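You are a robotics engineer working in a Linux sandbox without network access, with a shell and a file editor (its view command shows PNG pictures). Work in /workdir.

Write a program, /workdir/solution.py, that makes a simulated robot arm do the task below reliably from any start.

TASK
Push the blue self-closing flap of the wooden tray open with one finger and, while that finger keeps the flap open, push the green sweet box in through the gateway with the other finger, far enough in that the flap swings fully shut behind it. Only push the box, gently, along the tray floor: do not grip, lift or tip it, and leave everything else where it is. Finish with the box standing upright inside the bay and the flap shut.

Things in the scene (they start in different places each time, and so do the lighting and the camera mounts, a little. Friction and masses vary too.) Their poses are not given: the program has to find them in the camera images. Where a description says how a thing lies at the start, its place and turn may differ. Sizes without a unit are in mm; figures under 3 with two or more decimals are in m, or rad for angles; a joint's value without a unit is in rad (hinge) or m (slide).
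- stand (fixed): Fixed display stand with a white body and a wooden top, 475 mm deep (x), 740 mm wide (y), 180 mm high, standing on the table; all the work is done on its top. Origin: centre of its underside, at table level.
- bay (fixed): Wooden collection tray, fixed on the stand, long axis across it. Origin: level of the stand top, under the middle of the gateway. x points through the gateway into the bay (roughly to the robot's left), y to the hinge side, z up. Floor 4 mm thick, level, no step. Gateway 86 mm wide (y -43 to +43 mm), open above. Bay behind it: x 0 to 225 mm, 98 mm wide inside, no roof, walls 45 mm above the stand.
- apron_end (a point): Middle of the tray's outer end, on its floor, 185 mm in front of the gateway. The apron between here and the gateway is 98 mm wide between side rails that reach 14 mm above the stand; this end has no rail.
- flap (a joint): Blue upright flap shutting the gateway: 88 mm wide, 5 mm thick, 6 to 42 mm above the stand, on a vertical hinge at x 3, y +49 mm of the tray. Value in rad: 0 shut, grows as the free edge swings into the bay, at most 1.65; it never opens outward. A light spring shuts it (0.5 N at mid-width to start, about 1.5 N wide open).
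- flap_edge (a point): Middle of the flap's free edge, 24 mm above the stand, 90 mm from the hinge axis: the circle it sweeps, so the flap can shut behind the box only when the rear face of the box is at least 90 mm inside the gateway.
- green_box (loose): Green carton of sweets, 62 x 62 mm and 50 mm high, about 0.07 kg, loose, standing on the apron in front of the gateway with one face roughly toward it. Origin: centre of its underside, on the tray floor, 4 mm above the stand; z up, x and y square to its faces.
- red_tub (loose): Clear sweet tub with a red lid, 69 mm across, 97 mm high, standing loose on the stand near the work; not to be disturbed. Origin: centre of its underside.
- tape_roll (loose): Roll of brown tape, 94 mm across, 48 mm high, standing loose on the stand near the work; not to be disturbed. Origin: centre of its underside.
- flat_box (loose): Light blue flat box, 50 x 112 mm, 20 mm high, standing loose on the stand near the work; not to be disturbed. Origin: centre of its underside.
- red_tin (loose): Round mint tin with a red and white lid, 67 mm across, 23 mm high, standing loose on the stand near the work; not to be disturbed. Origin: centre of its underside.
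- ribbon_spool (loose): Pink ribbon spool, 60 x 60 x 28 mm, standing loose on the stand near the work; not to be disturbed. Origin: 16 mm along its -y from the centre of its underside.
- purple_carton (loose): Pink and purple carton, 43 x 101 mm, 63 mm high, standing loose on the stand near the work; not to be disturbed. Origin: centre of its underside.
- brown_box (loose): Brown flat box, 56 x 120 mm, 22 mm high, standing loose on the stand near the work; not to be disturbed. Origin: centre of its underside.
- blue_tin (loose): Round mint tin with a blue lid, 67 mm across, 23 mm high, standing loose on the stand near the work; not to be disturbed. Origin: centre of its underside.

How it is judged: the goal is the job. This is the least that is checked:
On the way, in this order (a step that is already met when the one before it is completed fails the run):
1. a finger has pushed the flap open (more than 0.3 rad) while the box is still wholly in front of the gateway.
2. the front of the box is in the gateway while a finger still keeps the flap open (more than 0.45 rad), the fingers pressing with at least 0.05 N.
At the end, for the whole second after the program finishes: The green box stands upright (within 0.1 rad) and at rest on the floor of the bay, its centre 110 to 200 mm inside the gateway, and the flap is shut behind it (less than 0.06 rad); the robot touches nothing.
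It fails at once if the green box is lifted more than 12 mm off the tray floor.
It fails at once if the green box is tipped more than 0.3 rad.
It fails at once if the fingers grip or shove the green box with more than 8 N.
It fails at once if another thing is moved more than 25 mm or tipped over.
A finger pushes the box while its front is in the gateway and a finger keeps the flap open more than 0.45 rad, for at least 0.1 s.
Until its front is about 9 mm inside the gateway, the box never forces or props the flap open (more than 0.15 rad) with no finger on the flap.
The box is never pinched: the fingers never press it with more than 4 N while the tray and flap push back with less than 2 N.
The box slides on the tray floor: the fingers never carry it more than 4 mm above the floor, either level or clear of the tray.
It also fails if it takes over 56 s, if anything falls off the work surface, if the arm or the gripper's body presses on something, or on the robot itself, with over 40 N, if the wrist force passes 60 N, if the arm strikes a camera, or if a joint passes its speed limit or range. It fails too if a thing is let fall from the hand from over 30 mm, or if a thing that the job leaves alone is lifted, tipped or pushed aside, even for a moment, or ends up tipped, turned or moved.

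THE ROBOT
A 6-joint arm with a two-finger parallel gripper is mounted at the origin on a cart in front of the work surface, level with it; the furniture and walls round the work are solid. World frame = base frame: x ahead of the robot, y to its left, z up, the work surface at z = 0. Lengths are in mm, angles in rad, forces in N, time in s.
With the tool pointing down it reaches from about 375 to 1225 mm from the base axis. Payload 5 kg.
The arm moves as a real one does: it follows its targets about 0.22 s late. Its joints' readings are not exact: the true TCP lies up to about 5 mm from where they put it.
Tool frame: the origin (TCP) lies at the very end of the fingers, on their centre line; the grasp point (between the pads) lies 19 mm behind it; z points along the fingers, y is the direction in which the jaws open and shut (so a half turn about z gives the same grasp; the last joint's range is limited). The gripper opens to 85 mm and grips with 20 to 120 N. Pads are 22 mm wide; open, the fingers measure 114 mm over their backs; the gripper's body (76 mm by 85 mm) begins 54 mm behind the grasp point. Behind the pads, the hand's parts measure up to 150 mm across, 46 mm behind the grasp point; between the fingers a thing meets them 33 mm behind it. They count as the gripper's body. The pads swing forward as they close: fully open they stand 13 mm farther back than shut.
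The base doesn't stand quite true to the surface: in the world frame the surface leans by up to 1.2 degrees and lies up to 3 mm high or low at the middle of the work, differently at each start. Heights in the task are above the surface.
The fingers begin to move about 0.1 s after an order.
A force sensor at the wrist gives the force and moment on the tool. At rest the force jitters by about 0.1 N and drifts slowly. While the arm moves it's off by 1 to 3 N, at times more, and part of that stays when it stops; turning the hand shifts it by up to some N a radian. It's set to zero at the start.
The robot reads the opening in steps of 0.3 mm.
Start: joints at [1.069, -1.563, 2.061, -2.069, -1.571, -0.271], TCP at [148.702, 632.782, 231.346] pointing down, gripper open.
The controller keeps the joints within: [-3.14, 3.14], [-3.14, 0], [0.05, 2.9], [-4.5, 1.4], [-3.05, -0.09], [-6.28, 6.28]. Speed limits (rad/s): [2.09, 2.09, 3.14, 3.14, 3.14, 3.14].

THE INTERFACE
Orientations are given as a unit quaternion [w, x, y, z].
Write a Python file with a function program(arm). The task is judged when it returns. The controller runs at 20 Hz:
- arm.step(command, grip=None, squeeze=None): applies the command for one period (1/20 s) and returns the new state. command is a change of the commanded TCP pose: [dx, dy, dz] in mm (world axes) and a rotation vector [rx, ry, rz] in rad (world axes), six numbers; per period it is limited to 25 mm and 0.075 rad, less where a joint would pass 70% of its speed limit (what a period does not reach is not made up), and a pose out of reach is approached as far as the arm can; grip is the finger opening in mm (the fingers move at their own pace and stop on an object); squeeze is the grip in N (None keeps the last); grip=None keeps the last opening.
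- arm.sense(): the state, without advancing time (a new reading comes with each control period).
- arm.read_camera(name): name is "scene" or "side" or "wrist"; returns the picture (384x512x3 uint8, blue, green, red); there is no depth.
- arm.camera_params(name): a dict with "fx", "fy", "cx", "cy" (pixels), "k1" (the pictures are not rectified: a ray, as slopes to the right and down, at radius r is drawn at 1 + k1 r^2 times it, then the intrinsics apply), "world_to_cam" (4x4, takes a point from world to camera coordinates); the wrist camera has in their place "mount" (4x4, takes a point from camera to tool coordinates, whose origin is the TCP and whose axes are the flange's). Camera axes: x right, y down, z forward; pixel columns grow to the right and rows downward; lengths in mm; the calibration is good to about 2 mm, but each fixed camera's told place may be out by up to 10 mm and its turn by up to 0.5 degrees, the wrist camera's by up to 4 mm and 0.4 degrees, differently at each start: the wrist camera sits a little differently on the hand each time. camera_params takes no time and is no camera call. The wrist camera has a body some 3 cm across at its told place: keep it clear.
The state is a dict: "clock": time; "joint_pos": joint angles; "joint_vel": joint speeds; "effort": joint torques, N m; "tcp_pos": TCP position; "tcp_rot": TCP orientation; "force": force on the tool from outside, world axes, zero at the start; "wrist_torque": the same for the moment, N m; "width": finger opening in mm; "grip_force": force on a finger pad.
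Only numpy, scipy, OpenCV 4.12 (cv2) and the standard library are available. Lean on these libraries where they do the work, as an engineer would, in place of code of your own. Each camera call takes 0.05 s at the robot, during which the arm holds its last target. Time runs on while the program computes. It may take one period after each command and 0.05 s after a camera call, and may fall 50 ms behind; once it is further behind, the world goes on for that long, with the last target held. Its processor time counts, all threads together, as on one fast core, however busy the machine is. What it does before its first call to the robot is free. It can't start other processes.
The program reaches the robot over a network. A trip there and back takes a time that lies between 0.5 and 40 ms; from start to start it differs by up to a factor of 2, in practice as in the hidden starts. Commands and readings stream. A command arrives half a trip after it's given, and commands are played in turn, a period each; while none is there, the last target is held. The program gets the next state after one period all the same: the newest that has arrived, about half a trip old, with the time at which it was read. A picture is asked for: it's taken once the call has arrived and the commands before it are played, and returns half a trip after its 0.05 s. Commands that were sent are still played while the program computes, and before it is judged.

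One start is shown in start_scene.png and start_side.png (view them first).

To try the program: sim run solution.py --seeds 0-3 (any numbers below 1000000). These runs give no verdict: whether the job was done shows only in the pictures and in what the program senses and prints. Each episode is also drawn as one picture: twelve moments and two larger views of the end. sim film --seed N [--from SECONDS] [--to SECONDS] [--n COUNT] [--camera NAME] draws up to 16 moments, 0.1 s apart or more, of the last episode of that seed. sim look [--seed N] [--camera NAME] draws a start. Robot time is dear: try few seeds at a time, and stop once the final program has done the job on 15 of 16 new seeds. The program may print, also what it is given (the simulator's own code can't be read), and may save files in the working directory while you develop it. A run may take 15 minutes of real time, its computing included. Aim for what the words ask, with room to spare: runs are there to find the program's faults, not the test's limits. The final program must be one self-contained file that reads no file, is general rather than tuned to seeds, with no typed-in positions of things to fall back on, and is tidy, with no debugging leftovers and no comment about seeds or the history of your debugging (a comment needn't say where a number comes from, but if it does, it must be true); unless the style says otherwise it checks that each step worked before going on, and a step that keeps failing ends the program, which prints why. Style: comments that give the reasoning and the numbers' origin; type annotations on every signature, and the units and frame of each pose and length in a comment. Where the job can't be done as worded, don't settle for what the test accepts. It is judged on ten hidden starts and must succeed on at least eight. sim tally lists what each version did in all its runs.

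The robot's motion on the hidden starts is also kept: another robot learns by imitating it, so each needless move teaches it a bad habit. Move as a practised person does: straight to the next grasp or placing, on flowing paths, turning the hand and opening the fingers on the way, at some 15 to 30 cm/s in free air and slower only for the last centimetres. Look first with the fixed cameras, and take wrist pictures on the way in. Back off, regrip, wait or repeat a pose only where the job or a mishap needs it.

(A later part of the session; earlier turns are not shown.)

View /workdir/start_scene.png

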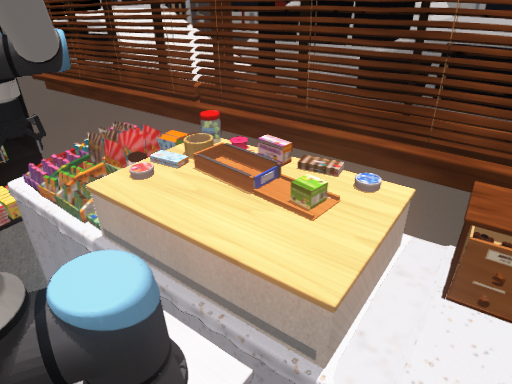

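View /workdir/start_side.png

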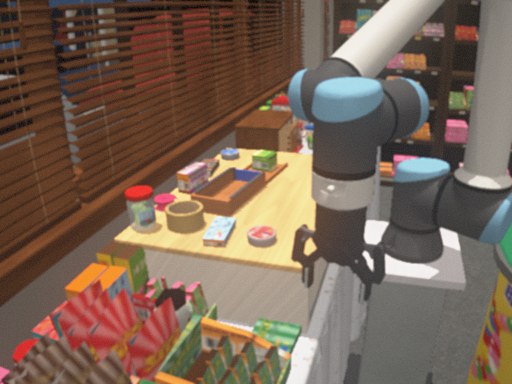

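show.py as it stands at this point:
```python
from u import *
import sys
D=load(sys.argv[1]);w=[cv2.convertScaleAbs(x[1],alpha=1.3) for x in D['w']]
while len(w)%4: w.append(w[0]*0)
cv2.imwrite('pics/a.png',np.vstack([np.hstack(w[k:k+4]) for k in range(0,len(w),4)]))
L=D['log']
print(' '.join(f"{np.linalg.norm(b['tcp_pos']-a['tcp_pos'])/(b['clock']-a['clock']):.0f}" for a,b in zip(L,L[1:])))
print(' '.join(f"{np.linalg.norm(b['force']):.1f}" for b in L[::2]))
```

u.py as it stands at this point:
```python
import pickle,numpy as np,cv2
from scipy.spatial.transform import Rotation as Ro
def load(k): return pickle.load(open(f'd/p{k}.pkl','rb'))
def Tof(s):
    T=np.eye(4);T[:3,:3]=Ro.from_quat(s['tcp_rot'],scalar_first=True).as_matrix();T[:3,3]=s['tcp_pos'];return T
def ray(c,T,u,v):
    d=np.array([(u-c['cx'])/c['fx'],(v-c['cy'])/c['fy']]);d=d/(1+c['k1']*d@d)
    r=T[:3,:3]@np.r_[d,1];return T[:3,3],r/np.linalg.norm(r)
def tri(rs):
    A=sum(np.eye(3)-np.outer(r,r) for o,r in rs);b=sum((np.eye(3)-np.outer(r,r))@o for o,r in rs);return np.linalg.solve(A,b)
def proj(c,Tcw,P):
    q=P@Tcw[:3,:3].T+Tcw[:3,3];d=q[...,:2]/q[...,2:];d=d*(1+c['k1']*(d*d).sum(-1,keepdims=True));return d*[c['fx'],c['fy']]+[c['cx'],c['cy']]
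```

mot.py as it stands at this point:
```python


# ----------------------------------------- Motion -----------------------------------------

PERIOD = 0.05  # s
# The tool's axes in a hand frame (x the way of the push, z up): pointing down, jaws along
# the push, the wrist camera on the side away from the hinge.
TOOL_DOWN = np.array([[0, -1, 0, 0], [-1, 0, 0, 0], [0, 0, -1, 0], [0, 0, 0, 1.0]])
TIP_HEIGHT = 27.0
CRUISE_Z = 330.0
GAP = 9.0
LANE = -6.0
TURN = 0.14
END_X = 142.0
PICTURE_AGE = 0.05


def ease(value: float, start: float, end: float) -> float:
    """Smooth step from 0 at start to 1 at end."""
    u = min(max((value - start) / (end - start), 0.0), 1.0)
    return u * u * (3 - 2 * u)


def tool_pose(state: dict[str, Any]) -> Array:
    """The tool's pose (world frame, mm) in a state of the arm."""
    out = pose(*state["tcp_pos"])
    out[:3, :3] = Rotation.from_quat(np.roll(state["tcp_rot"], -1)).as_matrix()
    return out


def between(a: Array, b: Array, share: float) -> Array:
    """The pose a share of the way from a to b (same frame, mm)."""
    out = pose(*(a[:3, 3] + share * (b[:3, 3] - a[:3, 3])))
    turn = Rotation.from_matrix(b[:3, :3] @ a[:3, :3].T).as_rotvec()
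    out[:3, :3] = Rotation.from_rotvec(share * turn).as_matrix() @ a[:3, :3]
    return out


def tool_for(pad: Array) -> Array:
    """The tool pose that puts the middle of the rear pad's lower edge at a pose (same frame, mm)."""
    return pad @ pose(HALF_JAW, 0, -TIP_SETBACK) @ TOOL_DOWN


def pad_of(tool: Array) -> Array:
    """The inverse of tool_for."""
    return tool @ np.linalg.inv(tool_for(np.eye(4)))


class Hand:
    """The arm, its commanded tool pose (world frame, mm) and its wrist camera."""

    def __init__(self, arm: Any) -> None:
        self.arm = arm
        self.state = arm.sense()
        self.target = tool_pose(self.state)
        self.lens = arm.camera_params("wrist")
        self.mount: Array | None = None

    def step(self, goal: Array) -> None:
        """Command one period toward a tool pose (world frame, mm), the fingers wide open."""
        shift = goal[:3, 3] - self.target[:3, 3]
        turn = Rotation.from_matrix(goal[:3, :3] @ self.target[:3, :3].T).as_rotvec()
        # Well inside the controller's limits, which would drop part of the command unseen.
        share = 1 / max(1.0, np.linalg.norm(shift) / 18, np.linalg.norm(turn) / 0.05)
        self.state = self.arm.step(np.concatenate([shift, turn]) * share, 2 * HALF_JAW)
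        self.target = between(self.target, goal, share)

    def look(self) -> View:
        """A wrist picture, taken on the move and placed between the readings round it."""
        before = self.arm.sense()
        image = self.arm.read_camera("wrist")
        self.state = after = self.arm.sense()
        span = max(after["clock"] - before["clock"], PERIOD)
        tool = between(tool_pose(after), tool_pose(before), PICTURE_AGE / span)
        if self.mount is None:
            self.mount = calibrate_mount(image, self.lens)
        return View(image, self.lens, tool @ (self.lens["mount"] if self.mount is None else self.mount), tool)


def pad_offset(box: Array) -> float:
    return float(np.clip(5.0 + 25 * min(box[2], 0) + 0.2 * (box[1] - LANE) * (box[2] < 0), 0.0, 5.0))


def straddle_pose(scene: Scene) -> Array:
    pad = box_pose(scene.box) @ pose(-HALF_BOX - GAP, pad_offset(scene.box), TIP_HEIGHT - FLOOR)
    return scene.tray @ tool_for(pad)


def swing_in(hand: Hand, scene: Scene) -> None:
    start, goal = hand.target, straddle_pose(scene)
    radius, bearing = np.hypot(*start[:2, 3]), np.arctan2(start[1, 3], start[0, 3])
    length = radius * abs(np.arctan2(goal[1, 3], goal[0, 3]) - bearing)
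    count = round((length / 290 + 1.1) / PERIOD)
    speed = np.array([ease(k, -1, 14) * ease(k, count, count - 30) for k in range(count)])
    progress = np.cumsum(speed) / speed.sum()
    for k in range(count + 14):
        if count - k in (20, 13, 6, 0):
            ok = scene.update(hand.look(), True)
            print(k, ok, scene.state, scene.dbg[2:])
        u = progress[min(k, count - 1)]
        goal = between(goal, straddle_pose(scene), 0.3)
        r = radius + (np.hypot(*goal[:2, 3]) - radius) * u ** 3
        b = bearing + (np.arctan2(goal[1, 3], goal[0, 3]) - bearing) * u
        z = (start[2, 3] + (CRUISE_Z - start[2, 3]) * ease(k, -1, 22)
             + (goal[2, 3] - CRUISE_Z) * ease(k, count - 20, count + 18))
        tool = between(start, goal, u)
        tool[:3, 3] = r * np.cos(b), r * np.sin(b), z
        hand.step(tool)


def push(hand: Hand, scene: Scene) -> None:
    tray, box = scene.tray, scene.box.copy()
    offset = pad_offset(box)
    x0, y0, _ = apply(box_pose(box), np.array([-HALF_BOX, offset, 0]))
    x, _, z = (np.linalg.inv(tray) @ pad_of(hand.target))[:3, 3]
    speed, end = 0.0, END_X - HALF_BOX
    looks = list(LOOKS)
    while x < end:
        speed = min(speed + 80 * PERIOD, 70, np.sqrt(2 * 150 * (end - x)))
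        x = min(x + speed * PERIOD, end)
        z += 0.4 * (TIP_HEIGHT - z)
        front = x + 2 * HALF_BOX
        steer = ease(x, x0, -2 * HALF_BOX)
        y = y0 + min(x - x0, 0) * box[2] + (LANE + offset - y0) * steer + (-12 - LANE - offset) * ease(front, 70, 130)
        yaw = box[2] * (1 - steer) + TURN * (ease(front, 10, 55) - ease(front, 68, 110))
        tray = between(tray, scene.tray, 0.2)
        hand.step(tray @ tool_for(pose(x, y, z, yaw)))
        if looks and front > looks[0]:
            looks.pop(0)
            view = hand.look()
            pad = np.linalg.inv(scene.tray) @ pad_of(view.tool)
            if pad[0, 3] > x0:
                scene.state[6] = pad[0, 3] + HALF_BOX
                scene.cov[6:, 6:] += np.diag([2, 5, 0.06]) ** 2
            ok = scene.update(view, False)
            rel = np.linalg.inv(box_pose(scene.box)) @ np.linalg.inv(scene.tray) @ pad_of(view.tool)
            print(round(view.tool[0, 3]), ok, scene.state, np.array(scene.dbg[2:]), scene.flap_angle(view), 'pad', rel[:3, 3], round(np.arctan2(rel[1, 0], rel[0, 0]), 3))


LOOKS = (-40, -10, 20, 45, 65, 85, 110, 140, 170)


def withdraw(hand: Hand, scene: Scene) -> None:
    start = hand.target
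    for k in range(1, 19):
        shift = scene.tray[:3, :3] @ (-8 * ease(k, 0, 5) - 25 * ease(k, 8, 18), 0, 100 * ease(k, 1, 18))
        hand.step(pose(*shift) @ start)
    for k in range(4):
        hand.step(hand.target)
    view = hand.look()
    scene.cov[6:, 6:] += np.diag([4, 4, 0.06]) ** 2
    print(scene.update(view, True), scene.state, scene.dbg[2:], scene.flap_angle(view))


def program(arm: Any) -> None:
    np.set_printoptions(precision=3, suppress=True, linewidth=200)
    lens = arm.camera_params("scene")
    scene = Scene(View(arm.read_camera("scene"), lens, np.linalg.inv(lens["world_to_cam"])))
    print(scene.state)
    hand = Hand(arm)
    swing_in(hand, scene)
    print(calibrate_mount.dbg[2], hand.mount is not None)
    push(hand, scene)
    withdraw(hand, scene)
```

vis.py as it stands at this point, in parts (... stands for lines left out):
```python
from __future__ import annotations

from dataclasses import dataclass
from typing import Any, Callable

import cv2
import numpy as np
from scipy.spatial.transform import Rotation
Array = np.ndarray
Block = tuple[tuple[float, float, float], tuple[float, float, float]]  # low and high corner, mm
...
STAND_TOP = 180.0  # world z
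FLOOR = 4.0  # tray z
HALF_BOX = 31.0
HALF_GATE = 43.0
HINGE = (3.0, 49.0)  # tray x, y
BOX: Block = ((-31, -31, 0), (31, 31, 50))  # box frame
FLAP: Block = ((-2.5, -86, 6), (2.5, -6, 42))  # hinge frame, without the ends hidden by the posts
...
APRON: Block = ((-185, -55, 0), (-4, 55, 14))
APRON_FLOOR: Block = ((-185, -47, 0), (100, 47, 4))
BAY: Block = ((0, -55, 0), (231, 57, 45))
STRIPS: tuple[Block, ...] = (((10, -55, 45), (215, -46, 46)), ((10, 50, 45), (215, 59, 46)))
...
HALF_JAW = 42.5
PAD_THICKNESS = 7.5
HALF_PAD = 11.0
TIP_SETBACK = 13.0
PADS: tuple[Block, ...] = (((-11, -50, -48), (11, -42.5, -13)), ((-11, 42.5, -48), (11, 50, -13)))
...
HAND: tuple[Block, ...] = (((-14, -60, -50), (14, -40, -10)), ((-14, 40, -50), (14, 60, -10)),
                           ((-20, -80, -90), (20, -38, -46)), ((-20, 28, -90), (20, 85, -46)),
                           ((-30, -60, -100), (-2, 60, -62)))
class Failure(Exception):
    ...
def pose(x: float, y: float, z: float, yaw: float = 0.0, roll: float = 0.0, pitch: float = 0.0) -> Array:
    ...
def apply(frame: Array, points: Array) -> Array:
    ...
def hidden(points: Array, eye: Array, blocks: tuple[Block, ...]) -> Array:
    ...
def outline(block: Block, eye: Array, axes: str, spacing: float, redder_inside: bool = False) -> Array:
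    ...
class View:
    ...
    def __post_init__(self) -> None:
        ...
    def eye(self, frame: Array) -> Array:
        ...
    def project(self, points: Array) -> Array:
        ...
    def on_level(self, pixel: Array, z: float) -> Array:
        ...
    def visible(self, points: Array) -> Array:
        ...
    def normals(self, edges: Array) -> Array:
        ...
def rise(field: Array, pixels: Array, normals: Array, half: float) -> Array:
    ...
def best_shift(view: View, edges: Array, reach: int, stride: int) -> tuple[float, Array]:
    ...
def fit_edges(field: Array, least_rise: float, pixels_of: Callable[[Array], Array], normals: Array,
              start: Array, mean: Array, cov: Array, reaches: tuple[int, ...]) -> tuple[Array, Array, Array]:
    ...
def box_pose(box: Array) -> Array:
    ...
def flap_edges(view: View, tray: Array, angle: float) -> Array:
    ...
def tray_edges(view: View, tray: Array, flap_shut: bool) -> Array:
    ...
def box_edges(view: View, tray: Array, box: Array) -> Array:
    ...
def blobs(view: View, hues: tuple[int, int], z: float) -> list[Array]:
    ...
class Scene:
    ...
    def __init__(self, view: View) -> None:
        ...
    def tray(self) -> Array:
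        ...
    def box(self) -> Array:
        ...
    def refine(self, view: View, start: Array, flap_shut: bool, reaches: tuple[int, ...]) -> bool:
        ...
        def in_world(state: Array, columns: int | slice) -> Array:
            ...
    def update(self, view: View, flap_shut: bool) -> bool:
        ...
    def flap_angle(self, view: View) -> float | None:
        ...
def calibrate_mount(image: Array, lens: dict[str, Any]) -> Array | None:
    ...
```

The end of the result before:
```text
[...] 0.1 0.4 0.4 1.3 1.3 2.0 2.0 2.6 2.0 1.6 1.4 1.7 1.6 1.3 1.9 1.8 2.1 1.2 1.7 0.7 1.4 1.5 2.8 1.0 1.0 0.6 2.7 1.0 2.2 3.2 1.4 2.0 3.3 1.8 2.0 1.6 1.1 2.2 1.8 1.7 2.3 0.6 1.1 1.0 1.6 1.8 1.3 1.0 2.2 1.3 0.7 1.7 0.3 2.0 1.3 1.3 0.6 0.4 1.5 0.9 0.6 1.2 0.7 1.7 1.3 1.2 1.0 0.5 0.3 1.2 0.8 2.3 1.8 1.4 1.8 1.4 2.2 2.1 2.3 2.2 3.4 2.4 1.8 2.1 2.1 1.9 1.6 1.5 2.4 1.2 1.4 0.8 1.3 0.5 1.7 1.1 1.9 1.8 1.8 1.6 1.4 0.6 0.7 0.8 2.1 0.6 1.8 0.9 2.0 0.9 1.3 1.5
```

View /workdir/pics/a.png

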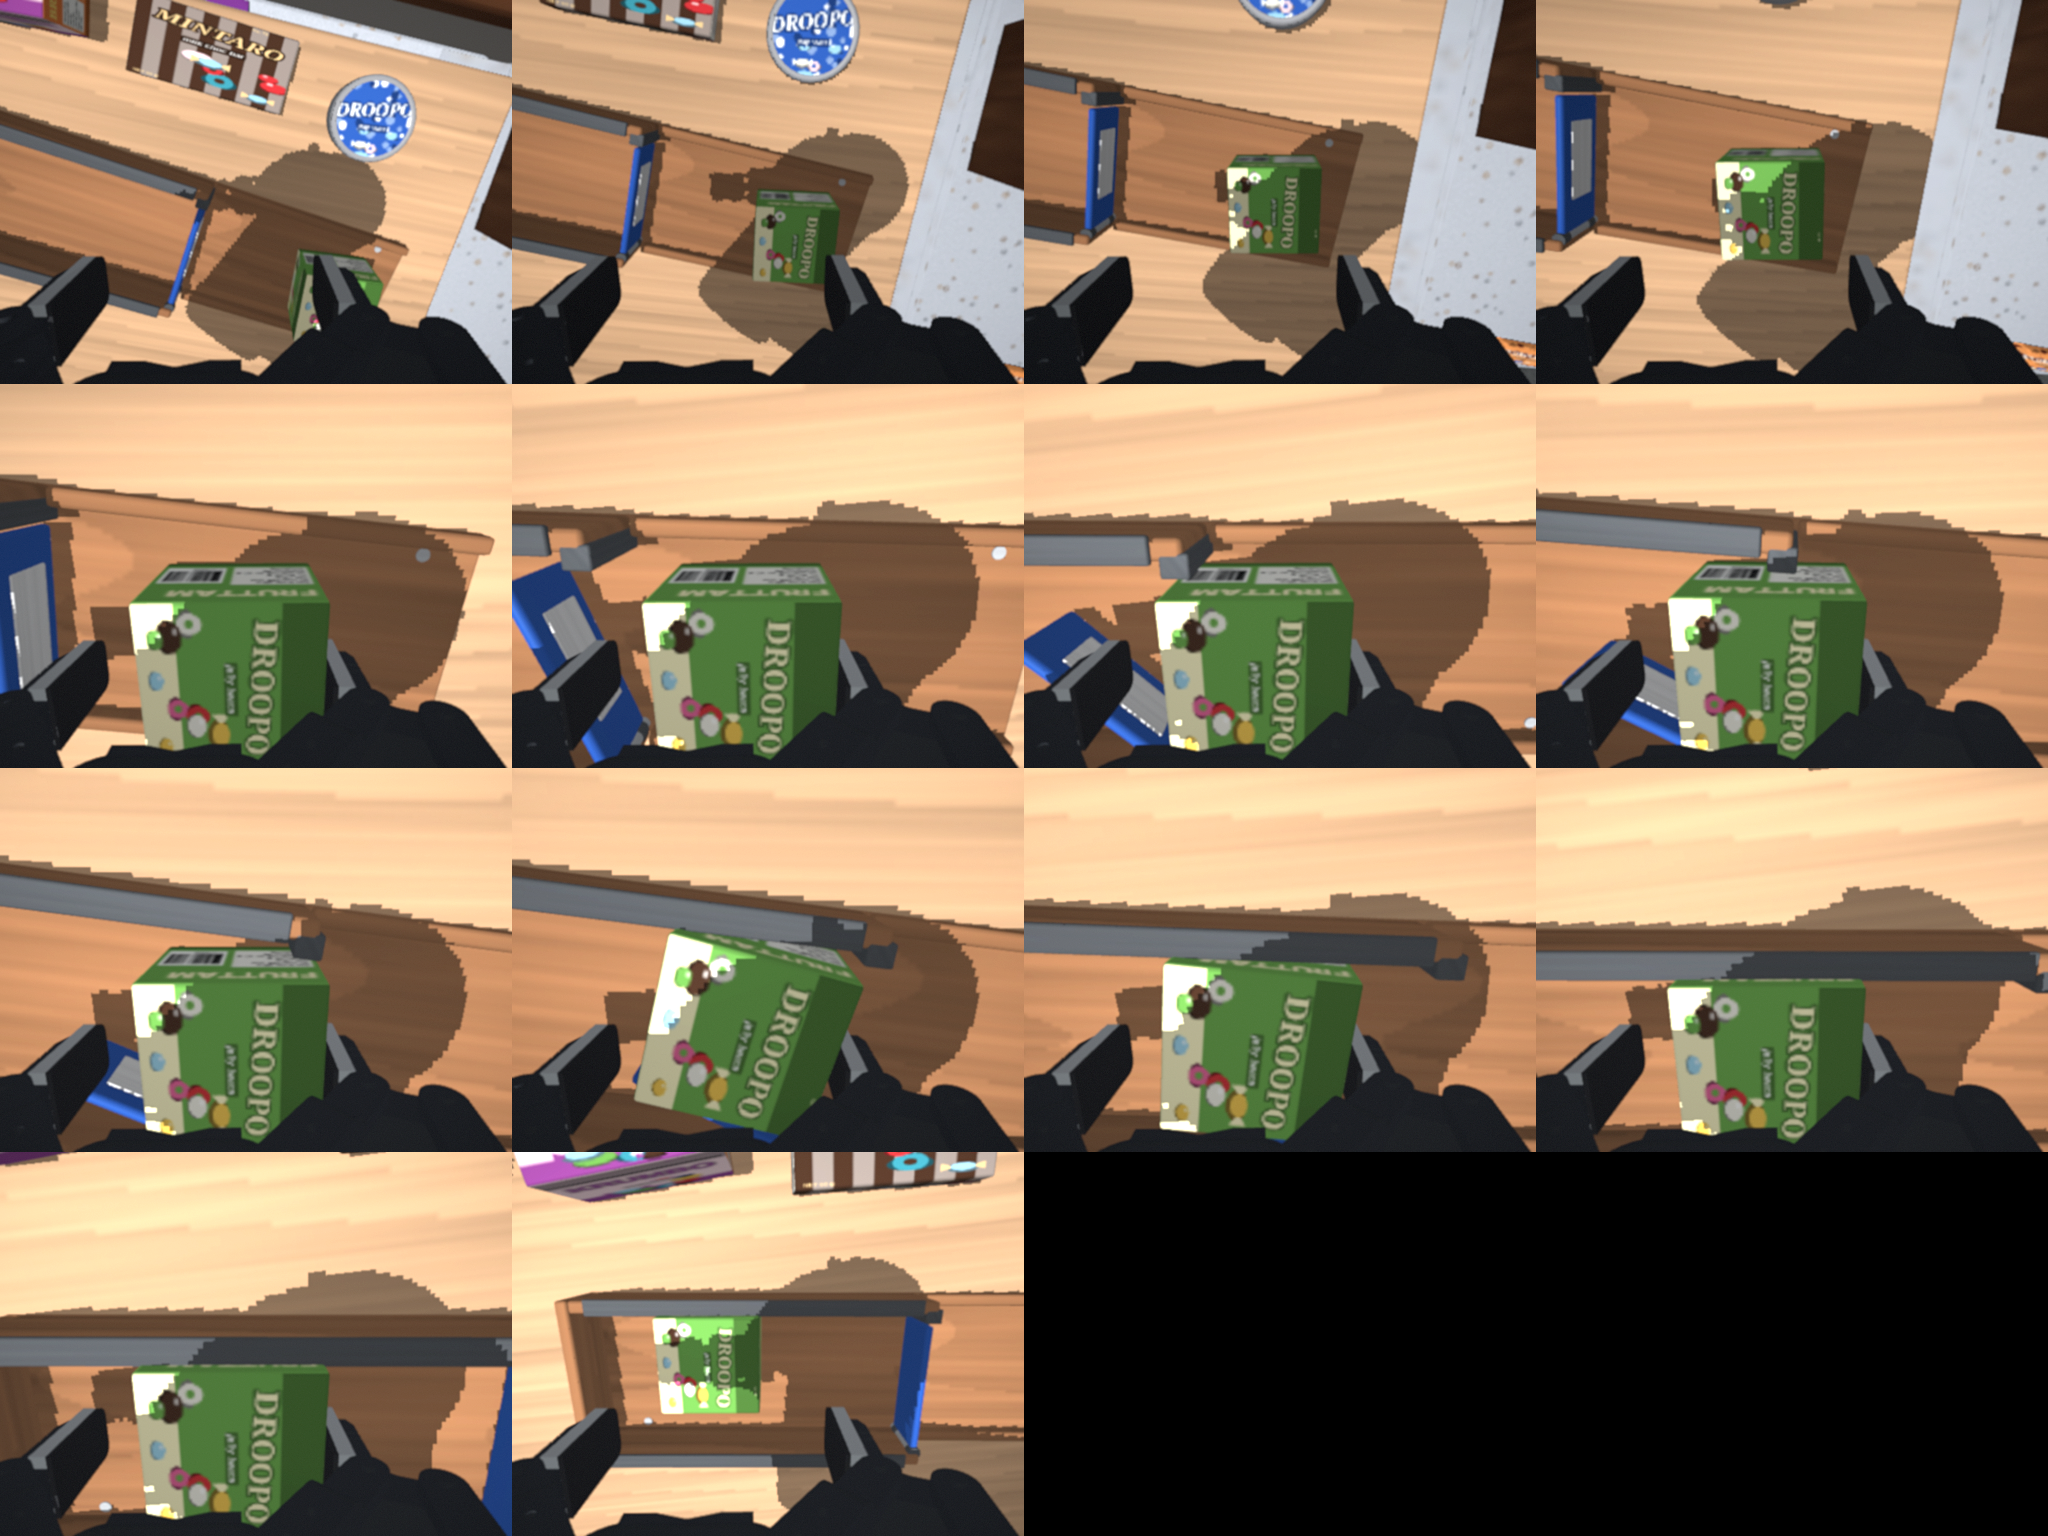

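```bash
cd /workdir; sed -i 's/^TURN = 0.14/TURN = 0.0/; s/^LANE = -6.0/LANE = -7.0/; s/np.clip(5.0 + 25 \* min(box\[2\], 0) + 0.2 \* (box\[1\] - LANE) \* (box\[2\] < 0), 0.0, 5.0)/np.clip(7.0 + 35 * min(box[2], 0), 0.0, 7.0)/; s/^LOOKS = .*/LOOKS = (-10, 30, 55, 65, 75, 85, 110)/' mot.py; cat vis.py mot.py wrap.py > dev.py; sim run dev.py --seeds 1-3; python3 show.py 3
```

View /workdir/pics/a.png

```text
seed 1: ran (13.19 s)
  peaks (forces smoothed over 0.04 s; joint_speed as a share of its limit): {'wrist_N': 1.86, 'joint_speed': 0.22}
  printed:
    d/p3.pkl
    [ 504.902   59.797  179.364    1.866    0.001   -0.002 -134.546    0.616   -0.031]
    68 False [ 504.902   59.797  179.364    1.866    0.001   -0.002 -134.546    0.616   -0.031] (np.float64(0.9225352112676056), np.float64(0.9642857142857143))
    75 True [ 500.233   62.745  176.762    1.867    0.04    -0.017 -134.031    2.333   -0.08 ] (np.float64(0.8333333333333334), np.float64(0.9772727272727273))
    82 True [ 501.42    63.726  177.356    1.868    0.044   -0.027 -133.337    2.668   -0.074] (np.float64(0.7288135593220338), np.float64(0.9642857142857143))
    88 True [ 501.692   63.673  177.252    1.87     0.042   -0.033 -133.021    2.877   -0.071] (np.float64(0.7978723404255319), np.float64(0.9821428571428571))
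    [1.966 2.104 0.897] True
    516 False [501.692  63.673 177.252   1.87    0.042  -0.033 -55.615   2.877  -0.071] [0.977 0.486] 0.24 pad [-30.678  -5.654  22.99 ] 0.059
    505 False [501.692  63.673 177.252   1.87    0.042  -0.033 -12.994   2.877  -0.071] [0.875 0.4  ] None pad [-30.54   -7.604  23.045] 0.07
    498 True [499.945  64.524 175.622   1.869   0.044  -0.03   10.755  -8.335   0.023] [0.804 0.8  ] None pad [-30.953   5.162  24.73 ] -0.022
    494 True [500.029  63.745 175.282   1.869   0.046  -0.029  23.872  -8.822  -0.003] [0.759 0.768] None pad [-31.147   4.88   24.952] 0.004
    490 True [499.914  63.851 175.254   1.869   0.048  -0.029  35.534 -10.315  -0.099] [0.867 0.592] None pad [-31.957   3.706  24.46 ] 0.099
    487 True [499.929  63.461 174.975   1.869   0.049  -0.029  46.629 -10.985  -0.096] [0.881 0.771] None pad [-31.913   4.227  24.208] 0.095
    484 True [499.917  62.313 174.676   1.869   0.05   -0.028  68.99  -12.14   -0.028] [0.841 0.775] None pad [-31.274   3.677  23.818] 0.029
    False [499.917  62.313 174.676   1.869   0.05   -0.028  68.99  -12.14   -0.028] (np.float64(0.7639751552795031), np.float64(0.2857142857142857)) None
seed 2: ran (12.92 s)
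  peaks (forces smoothed over 0.04 s; joint_speed as a share of its limit): {'wrist_N': 1.65, 'joint_speed': 0.23}
  printed:
    d/p3.pkl
    [ 496.048    1.962  179.986    1.46    -0.      -0.003 -111.603    0.945    0.01 ]
    72 True [ 501.72     0.232  174.154    1.479    0.033   -0.008 -113.285    7.041   -0.071] (np.float64(0.9742268041237113), np.float64(0.7674418604651163))
    79 True [ 503.014    1.052  173.844    1.48     0.035   -0.008 -112.525    6.513   -0.089] (np.float64(0.8235294117647058), np.float64(0.8172043010752689))
    86 True [ 504.147    1.402  173.656    1.481    0.036   -0.009 -112.109    6.369   -0.09 ] (np.float64(0.6590909090909091), np.float64(0.8571428571428571))
    92 True [ 504.468    1.37   172.729    1.481    0.035   -0.012 -111.678    6.401   -0.086] (np.float64(0.543859649122807), np.float64(0.8839285714285714))
    [ 2.989 -1.043 -0.726] True
    501 False [504.468   1.37  172.729   1.481   0.035  -0.012 -55.397   6.401  -0.086] [0.976 0.471] None pad [-30.386  -8.426  23.033] 0.066
    508 False [504.468   1.37  172.729   1.481   0.035  -0.012 -13.314   6.401  -0.086] [0.857 0.358] None pad [-30.063 -12.155  23.065] 0.086
    510 True [502.612   1.736 174.952   1.481   0.033  -0.012  11.641  -7.844  -0.014] [0.821 0.737] None pad [-31.239   2.284  20.892] 0.014
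    511 True [502.537   1.393 175.575   1.481   0.032  -0.012  23.971  -8.434  -0.006] [0.807 0.72 ] None pad [-30.821   3.253  20.388] 0.006
    511 True [502.45    1.242 176.085   1.481   0.033  -0.012  35.802 -10.052  -0.108] [0.783 0.568] None pad [-31.948   2.22   20.659] 0.108
    512 True [502.421   1.152 176.551   1.481   0.033  -0.012  46.248 -10.303  -0.101] [0.82  0.786] None pad [-31.83    2.752  21.003] 0.101
    518 True [502.028   0.817 176.254   1.481   0.033  -0.012  67.878 -11.884  -0.016] [0.791 0.711] None pad [-30.661   3.447  22.623] 0.016
    False [502.028   0.817 176.254   1.481   0.033  -0.012  67.878 -11.884  -0.016] (np.float64(0.74375), np.float64(0.2761904761904762)) None
seed 3: ran (13.71 s, 0.05 s of it while the program computed)
  peaks (forces smoothed over 0.04 s; joint_speed as a share of its limit): {'wrist_N': 1.52, 'joint_speed': 0.23}
  printed:
    d/p3.pkl
    [ 448.238  -46.07   178.385    1.714   -0.001    0.001 -130.267   -1.377   -0.007]
    78 True [ 451.722  -45.174  171.622    1.699    0.017   -0.009 -132.505    4.066   -0.055] (np.float64(0.9226190476190477), np.float64(0.8918918918918919))
    85 True [ 453.719  -43.595  172.394    1.701    0.019   -0.009 -132.04     2.924   -0.061] (np.float64(0.8244274809160306), np.float64(0.7582417582417582))
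    92 True [ 455.318  -43.211  172.121    1.702    0.02    -0.013 -131.642    2.187   -0.062] (np.float64(0.6942148760330579), np.float64(0.9107142857142857))
    98 True [ 455.981  -43.1    172.224    1.703    0.02    -0.016 -131.356    2.02    -0.062] (np.float64(0.6237623762376238), np.float64(0.9017857142857143))
    [ 0.16  -0.785  2.277] True
    463 False [455.981 -43.1   172.224   1.703   0.02   -0.016 -54.102   2.02   -0.062] [0.973 0.389] 0.32 pad [-30.776  -4.569  23.013] 0.053
    459 False [455.981 -43.1   172.224   1.703   0.02   -0.016 -14.935   2.02   -0.062] [0.894 0.394] None pad [-30.673  -6.208  23.05 ] 0.062
    455 True [454.142 -43.146 172.789   1.703   0.016  -0.017  13.005  -8.908   0.026] [0.833 0.732] None pad [-30.693   5.479  22.514] -0.027
    454 True [454.077 -43.488 172.811   1.703   0.015  -0.017  23.641  -9.032   0.   ] [0.842 0.731] None pad [-30.866   4.79   22.47 ] -0.001
    452 False [454.077 -43.488 172.811   1.703   0.015  -0.017  33.951  -9.032   0.   ] [0.831 0.489] None pad [-30.999   5.375  22.633] -0.0
    450 True [454.026 -44.202 172.995   1.703   0.014  -0.016  45.037 -10.651  -0.111] [0.803 0.745] None pad [-32.071   3.544  22.59 ] 0.111
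    451 True [453.819 -44.152 172.83    1.703   0.015  -0.016  66.876 -11.999  -0.052] [0.889 0.732] None pad [-31.63    3.301  23.013] 0.052
    False [453.819 -44.152 172.83    1.703   0.015  -0.016  66.876 -11.999  -0.052] (np.float64(0.740506329113924), np.float64(0.2692307692307692)) None
seed 1 drawn, picture: /workdir/pics/film_10_1.png
seed 2 drawn, picture: /workdir/pics/film_10_2.png
seed 3 drawn, picture: /workdir/pics/film_10_3.png
3 run
1 4 11 23 39 58 80 103 128 154 179 204 228 248 266 279 288 294 297 298 297 295 293 290 288 287 287 286 286 286 286 286 285 285 285 285 284 284 284 283 283 282 282 282 281 280 280 280 279 278 278 277 277 276 275 275 274 273 272 272 271 270 269 268 267 266 263 260 255 249 243 218 168 159 160 161 160 156 139 105 96 94 95 96 97 94 76 74 80 88 96 94 77 77 85 93 99 103 102 103 102 98 95 92 86 80 74 67 59 47 40 32 27 25 25 27 31 34 38 42 46 50 54 58 62 65 67 69 70 70 71 71 71 71 71 71 67 54 53 56 59 62 64 66 67 68 69 69 66 53 53 56 59 62 64 63 52 52 54 46 48 51 45 46 51 44 47 52 57 61 64 63 52 52 55 58 61 64 65 67 68 68 69 69 69 69 68 66 62 56 50 43 35 26 14 6 22 41 60 80 100 119 135 148 158 164 166 163 156 142 123 98 73 52
0.1 0.3 1.0 1.9 1.1 1.8 1.5 2.2 1.6 1.6 1.9 2.1 1.6 2.6 1.5 0.7 2.1 1.9 2.2 2.8 1.9 1.8 1.6 2.0 1.0 1.1 1.5 2.4 1.8 0.7 0.9 1.4 2.1 0.9 1.8 0.9 1.8 1.7 0.8 1.7 0.7 0.5 0.5 1.5 1.6 0.8 2.2 0.7 0.9 0.1 1.0 0.8 1.7 0.8 0.4 1.2 0.3 0.8 0.3 0.7 0.7 0.7 1.0 0.8 0.4 1.6 1.3 1.6 1.7 2.0 2.2 1.9 2.2 1.8 2.8 1.7 2.0 1.9 1.0 2.1 1.4 1.2 1.2 1.2 1.4 1.2 0.6 1.2 1.8 1.6 1.0 1.8 1.5 0.9 1.4 0.6 0.6 0.3 0.7 0.8 0.9 0.5 1.4 1.0 0.9 1.4 1.4 0.8
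```

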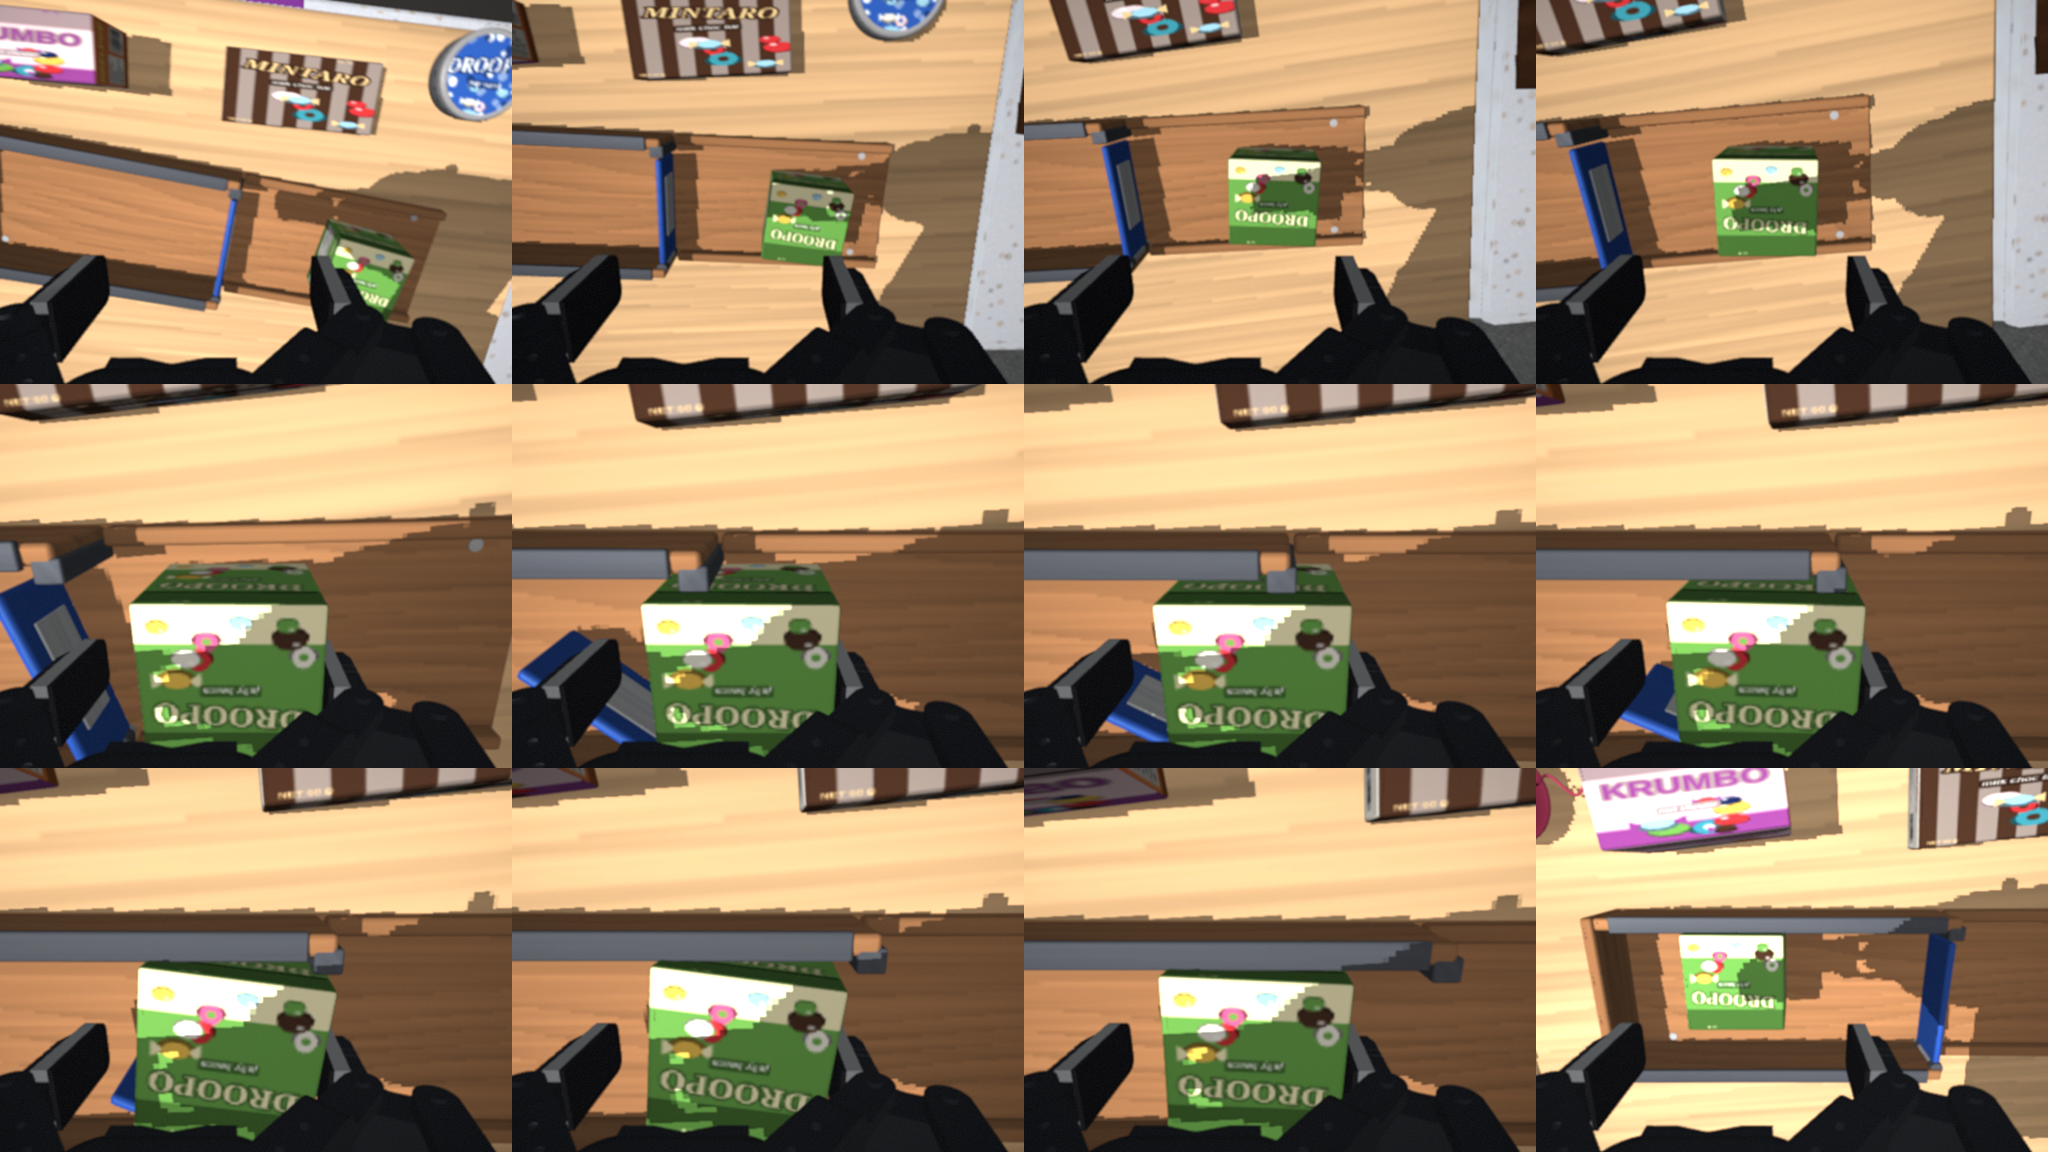

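```bash
cd /workdir; sed -i 's|f=f.d/p{len(os.listdir("d"))}.pkl.; print(f)|f="d/p%d.pkl"%(int(arm.camera_params("scene")["fx"]*1e5)%100000); print(f)|' wrap.py; cat > bun.py <<'E'
from u import *
import sys
exec(open('vis.py').read().replace('from __future__ import annotations','')+open('mot.py').read())
from scipy.optimize import least_squares
np.set_printoptions(precision=3,suppress=True,linewidth=170)
blocks=dict(bay=(BAY,'xy',7,True),floor=(APRON_FLOOR,'y',4,True),apron=(APRON,'x',7,True),s0=(STRIPS[0],'xy',4,False),s1=(STRIPS[1],'xy',4,False),flap=(((.5,-37,6),(5.5,43,42)),'y',3,False))
blocks={k:[np.array(v[0],float),*v[1:]] for k,v in blocks.items()}
free=[('bay',0,1),('apron',0,1),('apron',1,1),('apron',1,2),('floor',0,0),('flap',0,0),('flap',1,0),('bay',1,0)]+[(s,a,i) for s in('s0','s1') for a,i in((0,0),(1,0),(0,1),(1,1),(0,2),(1,2))]
sig=np.array([3,3,3,.3,float(sys.argv[1]),.5,.5,3]+[3,3,3,3,2,2]*2)
F=[];seeds=[]
for si,k in enumerate(sys.argv[2:]):
    D=load(k);c=D['wrist'][1];im,cs=D['scene'];S=Scene(View(im,cs,np.linalg.inv(cs['world_to_cam'])))
    W=[w for w in D['w'] if w[0]=='still'][:4] if k=='1' else D['w']
    Ms=[calibrate_mount(w[1],c) for w in W];M=[m for m in Ms if m is not None][0]
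    for w in W:
        T=between(Tof(w[3]),Tof(w[2]),.05/(w[3]['clock']-w[2]['clock']));v=View(w[1],c,T@M,T)
        vel=(w[3]['tcp_pos']-w[2]['tcp_pos'])/(w[3]['clock']-w[2]['clock'])
        pad=np.linalg.inv(S.tray)@pad_of(T);low=pad[2,3]<35
        if low:
            if pad[0,3]>-20 or pad[0,3]<S.box[0]-31: continue
            S.state[6:]=pad[0,3]+31,pad[1,3]-5,np.arctan2(pad[1,0],pad[0,0]);S.cov[6:,6:]+=np.diag([2,4,.05])**2
        elif pad[0,3]>50 and k!='1' : S.state[6:]=141,-15,0;S.cov[6:,6:]+=np.diag([4,4,.05])**2
        if S.update(v,not low): F.append(dict(si=si,v=v,box=S.box.copy(),low=low,vel=vel,d=S.state[:3].copy()))
    seeds.append(S.state[:6].copy())
    for f in F:
        if f['si']==si:f['d']-=S.state[:3]
nd=len(free);ns=len(seeds);print(len(F))
x=np.r_[np.zeros(nd+1),np.concatenate(seeds),np.concatenate([np.r_[f['d'],f['box']] for f in F])]
def parts(x,j):
    f=F[j];t=x[nd+1+6*f['si']:][:6].copy();q=x[nd+1+6*ns+6*j:][:6];t[:3]+=q[:3]+f['vel']*x[nd]*.001;return pose(*t),q[3:]
tot=np.zeros(nd)
for it in range(4):
    for j,f in enumerate(F):
        T,b=parts(x,j);v=f['v'];E=[];A=[]
        for n,(B,ax,sp,red) in blocks.items():
            if n=='flap' and f['low']:continue
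            e=outline(B,v.eye(T),ax,sp,red);p=e[:,0]
            if n=='bay':e=e[(p[:,0]>1)&((p[:,2]<1)|(p[:,0]>B[1,0]-1))]
            if n=='floor':e=e[p[:,0]<0]
            e=e[v.visible(apply(T,e[:,0]))];bf=box_pose(b)
            e=e[~hidden(apply(np.linalg.inv(bf),e[:,0]),v.eye(T@bf),(((-35,-35,-4),(35,35,54)),))]
            a=np.zeros((len(e),3,nd))
            for m,(nn,s,i) in enumerate(free):
                if nn==n:a[:,i,m]=np.abs(e[:,0,i]-B[s,i])<1e-6
            E.append(e);A.append(a)
        E=np.concatenate(E);f['A']=np.concatenate(A);Eb=box_edges(v,T,b);f['E']=E[:,0];f['Eb']=Eb[:,0]
        Wd=apply(T,np.r_[E,apply(box_pose(b),Eb)]);n=v.normals(Wd);uv=v.project(Wd[:,0]);o=np.arange(-5,5.1,.5)
        pr=rise(v.redness,uv[:,None]+o[:,None]*n[:,None],n,1.);pk=pr.max(1);cr=(np.maximum(pr-.7*pk[:,None],0)+1e-9)*(np.abs(o-o[pr.argmax(1)][:,None])<2)
        f['uv']=uv+n*(cr@o/cr.sum(1))[:,None];f['n']=n*(pk>.03)[:,None]
    def res(x):
        r=[(x[:nd]+tot)/sig*2,[(2*blocks['apron'][0][:,1].mean()+x[1]+x[2])*20]]
        for j,f in enumerate(F):
            T,b=parts(x,j);P=apply(T,np.r_[f['E']+f['A']@x[:nd],apply(box_pose(b),f['Eb'])])
            e=((f['v'].project(P)-f['uv'])*f['n']).sum(1);f['e']=e
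            r+=[np.sign(e)*np.sqrt(np.log1p(e*e)),x[nd+1+6*ns+6*j:][:3]*2]
        return np.concatenate(r)
    r=least_squares(res,x,x_scale='jac',max_nfev=8);x=r.x;res(x)
    for m,(n,s,i) in enumerate(free):blocks[n][0][s,i]+=x[m]
    tot+=x[:nd];x[:nd]=0
print('age ms',x[nd],'med',np.median(np.abs(np.concatenate([f['e'] for f in F]))))
for n in blocks:print(n,blocks[n][0].ravel())
print(x[nd+1:][:6*ns].reshape(-1,6))
if len(F)<25:
  for j,f in enumerate(F):print(f['si'],x[nd+1+6*ns+6*j:][:6],f['vel'].round(),np.mean(np.abs(f['e'])<1).round(2))
E
python3 bun.py 0.3 1 2 3; python3 bun.py 5 1 2 3 | head -12
```

```text
21
age ms 2.2334233813766953 med 0.24538082858966823
bay [  0.   -56.28   0.   233.35  57.    45.  ]
floor [-185.152  -47.       0.     100.      47.       4.   ]
apron [-185.     -56.246    0.      -4.      56.251   14.028]
s0 [ 10.293 -57.934  46.106 216.053 -48.122  46.336]
s1 [ 10.899  48.885  45.321 215.     58.058  46.284]
flap [  2.075 -37.      6.      4.219  43.     42.   ]
[[500.105 -36.416 176.809   1.45    0.009  -0.022]
 [499.706 -37.283 177.003   1.452   0.01   -0.013]
 [501.874   1.018 173.789   1.481   0.006  -0.011]]
0 [  -0.495    0.011   -0.899 -127.907    2.824    0.19 ] [-1. -3.  0.] 0.91
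0 [   0.615    0.112    0.454 -126.501    2.505    0.192] [-0. -3. -1.] 0.93
0 [   0.656   -0.047    0.737 -126.709    2.64     0.193] [ 0. -0. -2.] 0.9
0 [  -0.776   -0.076   -0.292 -131.846    3.404    0.184] [ 1.  3. -0.] 0.92
1 [  -0.637    1.043   -0.233 -129.143    3.54     0.173] [ -98. -210.   -0.] 0.95
1 [   0.108    0.63    -0.483 -126.683    2.508    0.179] [-103. -109.  -26.] 0.93
1 [   0.547    0.584   -0.399 -127.206    2.709    0.191] [-43. -41. -76.] 0.94
1 [   0.745    0.513   -0.118 -127.343    2.792    0.193] [ -9. -10. -96.] 0.91
1 [  0.684   0.268   0.549 -84.678  -0.96    0.123] [21. 68.  1.] 0.98
1 [  0.273  -0.707   0.494 -52.37   -5.682   0.037] [17. 66.  2.] 0.96
1 [  0.021  -0.738   0.592 -24.105  -7.329   0.014] [ 6. 67.  1.] 0.96
1 [-0.177 -0.719  0.594  4.185 -5.47   0.073] [-4. 66.  1.] 0.98
1 [ -1.564  -0.874  -0.996 141.508 -17.702  -0.002] [ -3. -17.  30.] 0.98
2 [  -0.611   -0.318   -0.214 -113.606    6.363   -0.061] [ -92. -213.    0.] 0.82
2 [   0.327   -0.004   -0.867 -112.093    4.812   -0.095] [ -75. -125.  -27.] 0.9
2 [   1.098    0.199   -0.63  -111.417    4.469   -0.096] [-37. -46. -79.] 0.82
2 [   1.357    0.326   -1.212 -111.35     4.555   -0.085] [ -5.  -9. -98.] 0.83
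2 [  0.557   0.602   0.667 -55.759  -6.192  -0.012] [18. 68.  0.] 0.8
2 [ -0.167   0.353   0.827 -13.299 -10.065   0.006] [ 6. 69.  1.] 0.85
2 [ -0.538   0.171   0.875  11.926 -10.393   0.009] [ 6. 66.  1.] 0.89
2 [ -2.022  -1.329   0.554 141.065 -17.682  -0.007] [ -2. -16.  29.] 0.97
21
age ms 2.5688877595740314 med 0.24497327732717333
bay [  0.    -56.311   0.    233.218  57.     45.   ]
floor [-185.516  -47.       0.     100.      47.       4.   ]
apron [-185.     -56.281    0.      -4.      56.286   14.027]
s0 [ 10.105 -57.963  46.051 215.926 -48.154  46.321]
s1 [ 10.725  48.922  45.286 215.     58.109  46.238]
flap [  1.871 -37.      6.      4.024  43.     42.   ]
[[500.085 -36.145 176.676   1.45    0.009  -0.022]
 [499.707 -36.986 176.932   1.452   0.01   -0.014]
 [501.863   1.279 173.702   1.481   0.006  -0.012]]
0 [  -0.488   -0.047   -0.881 -128.152    2.808    0.189] [-1. -3.  0.] 0.91
```

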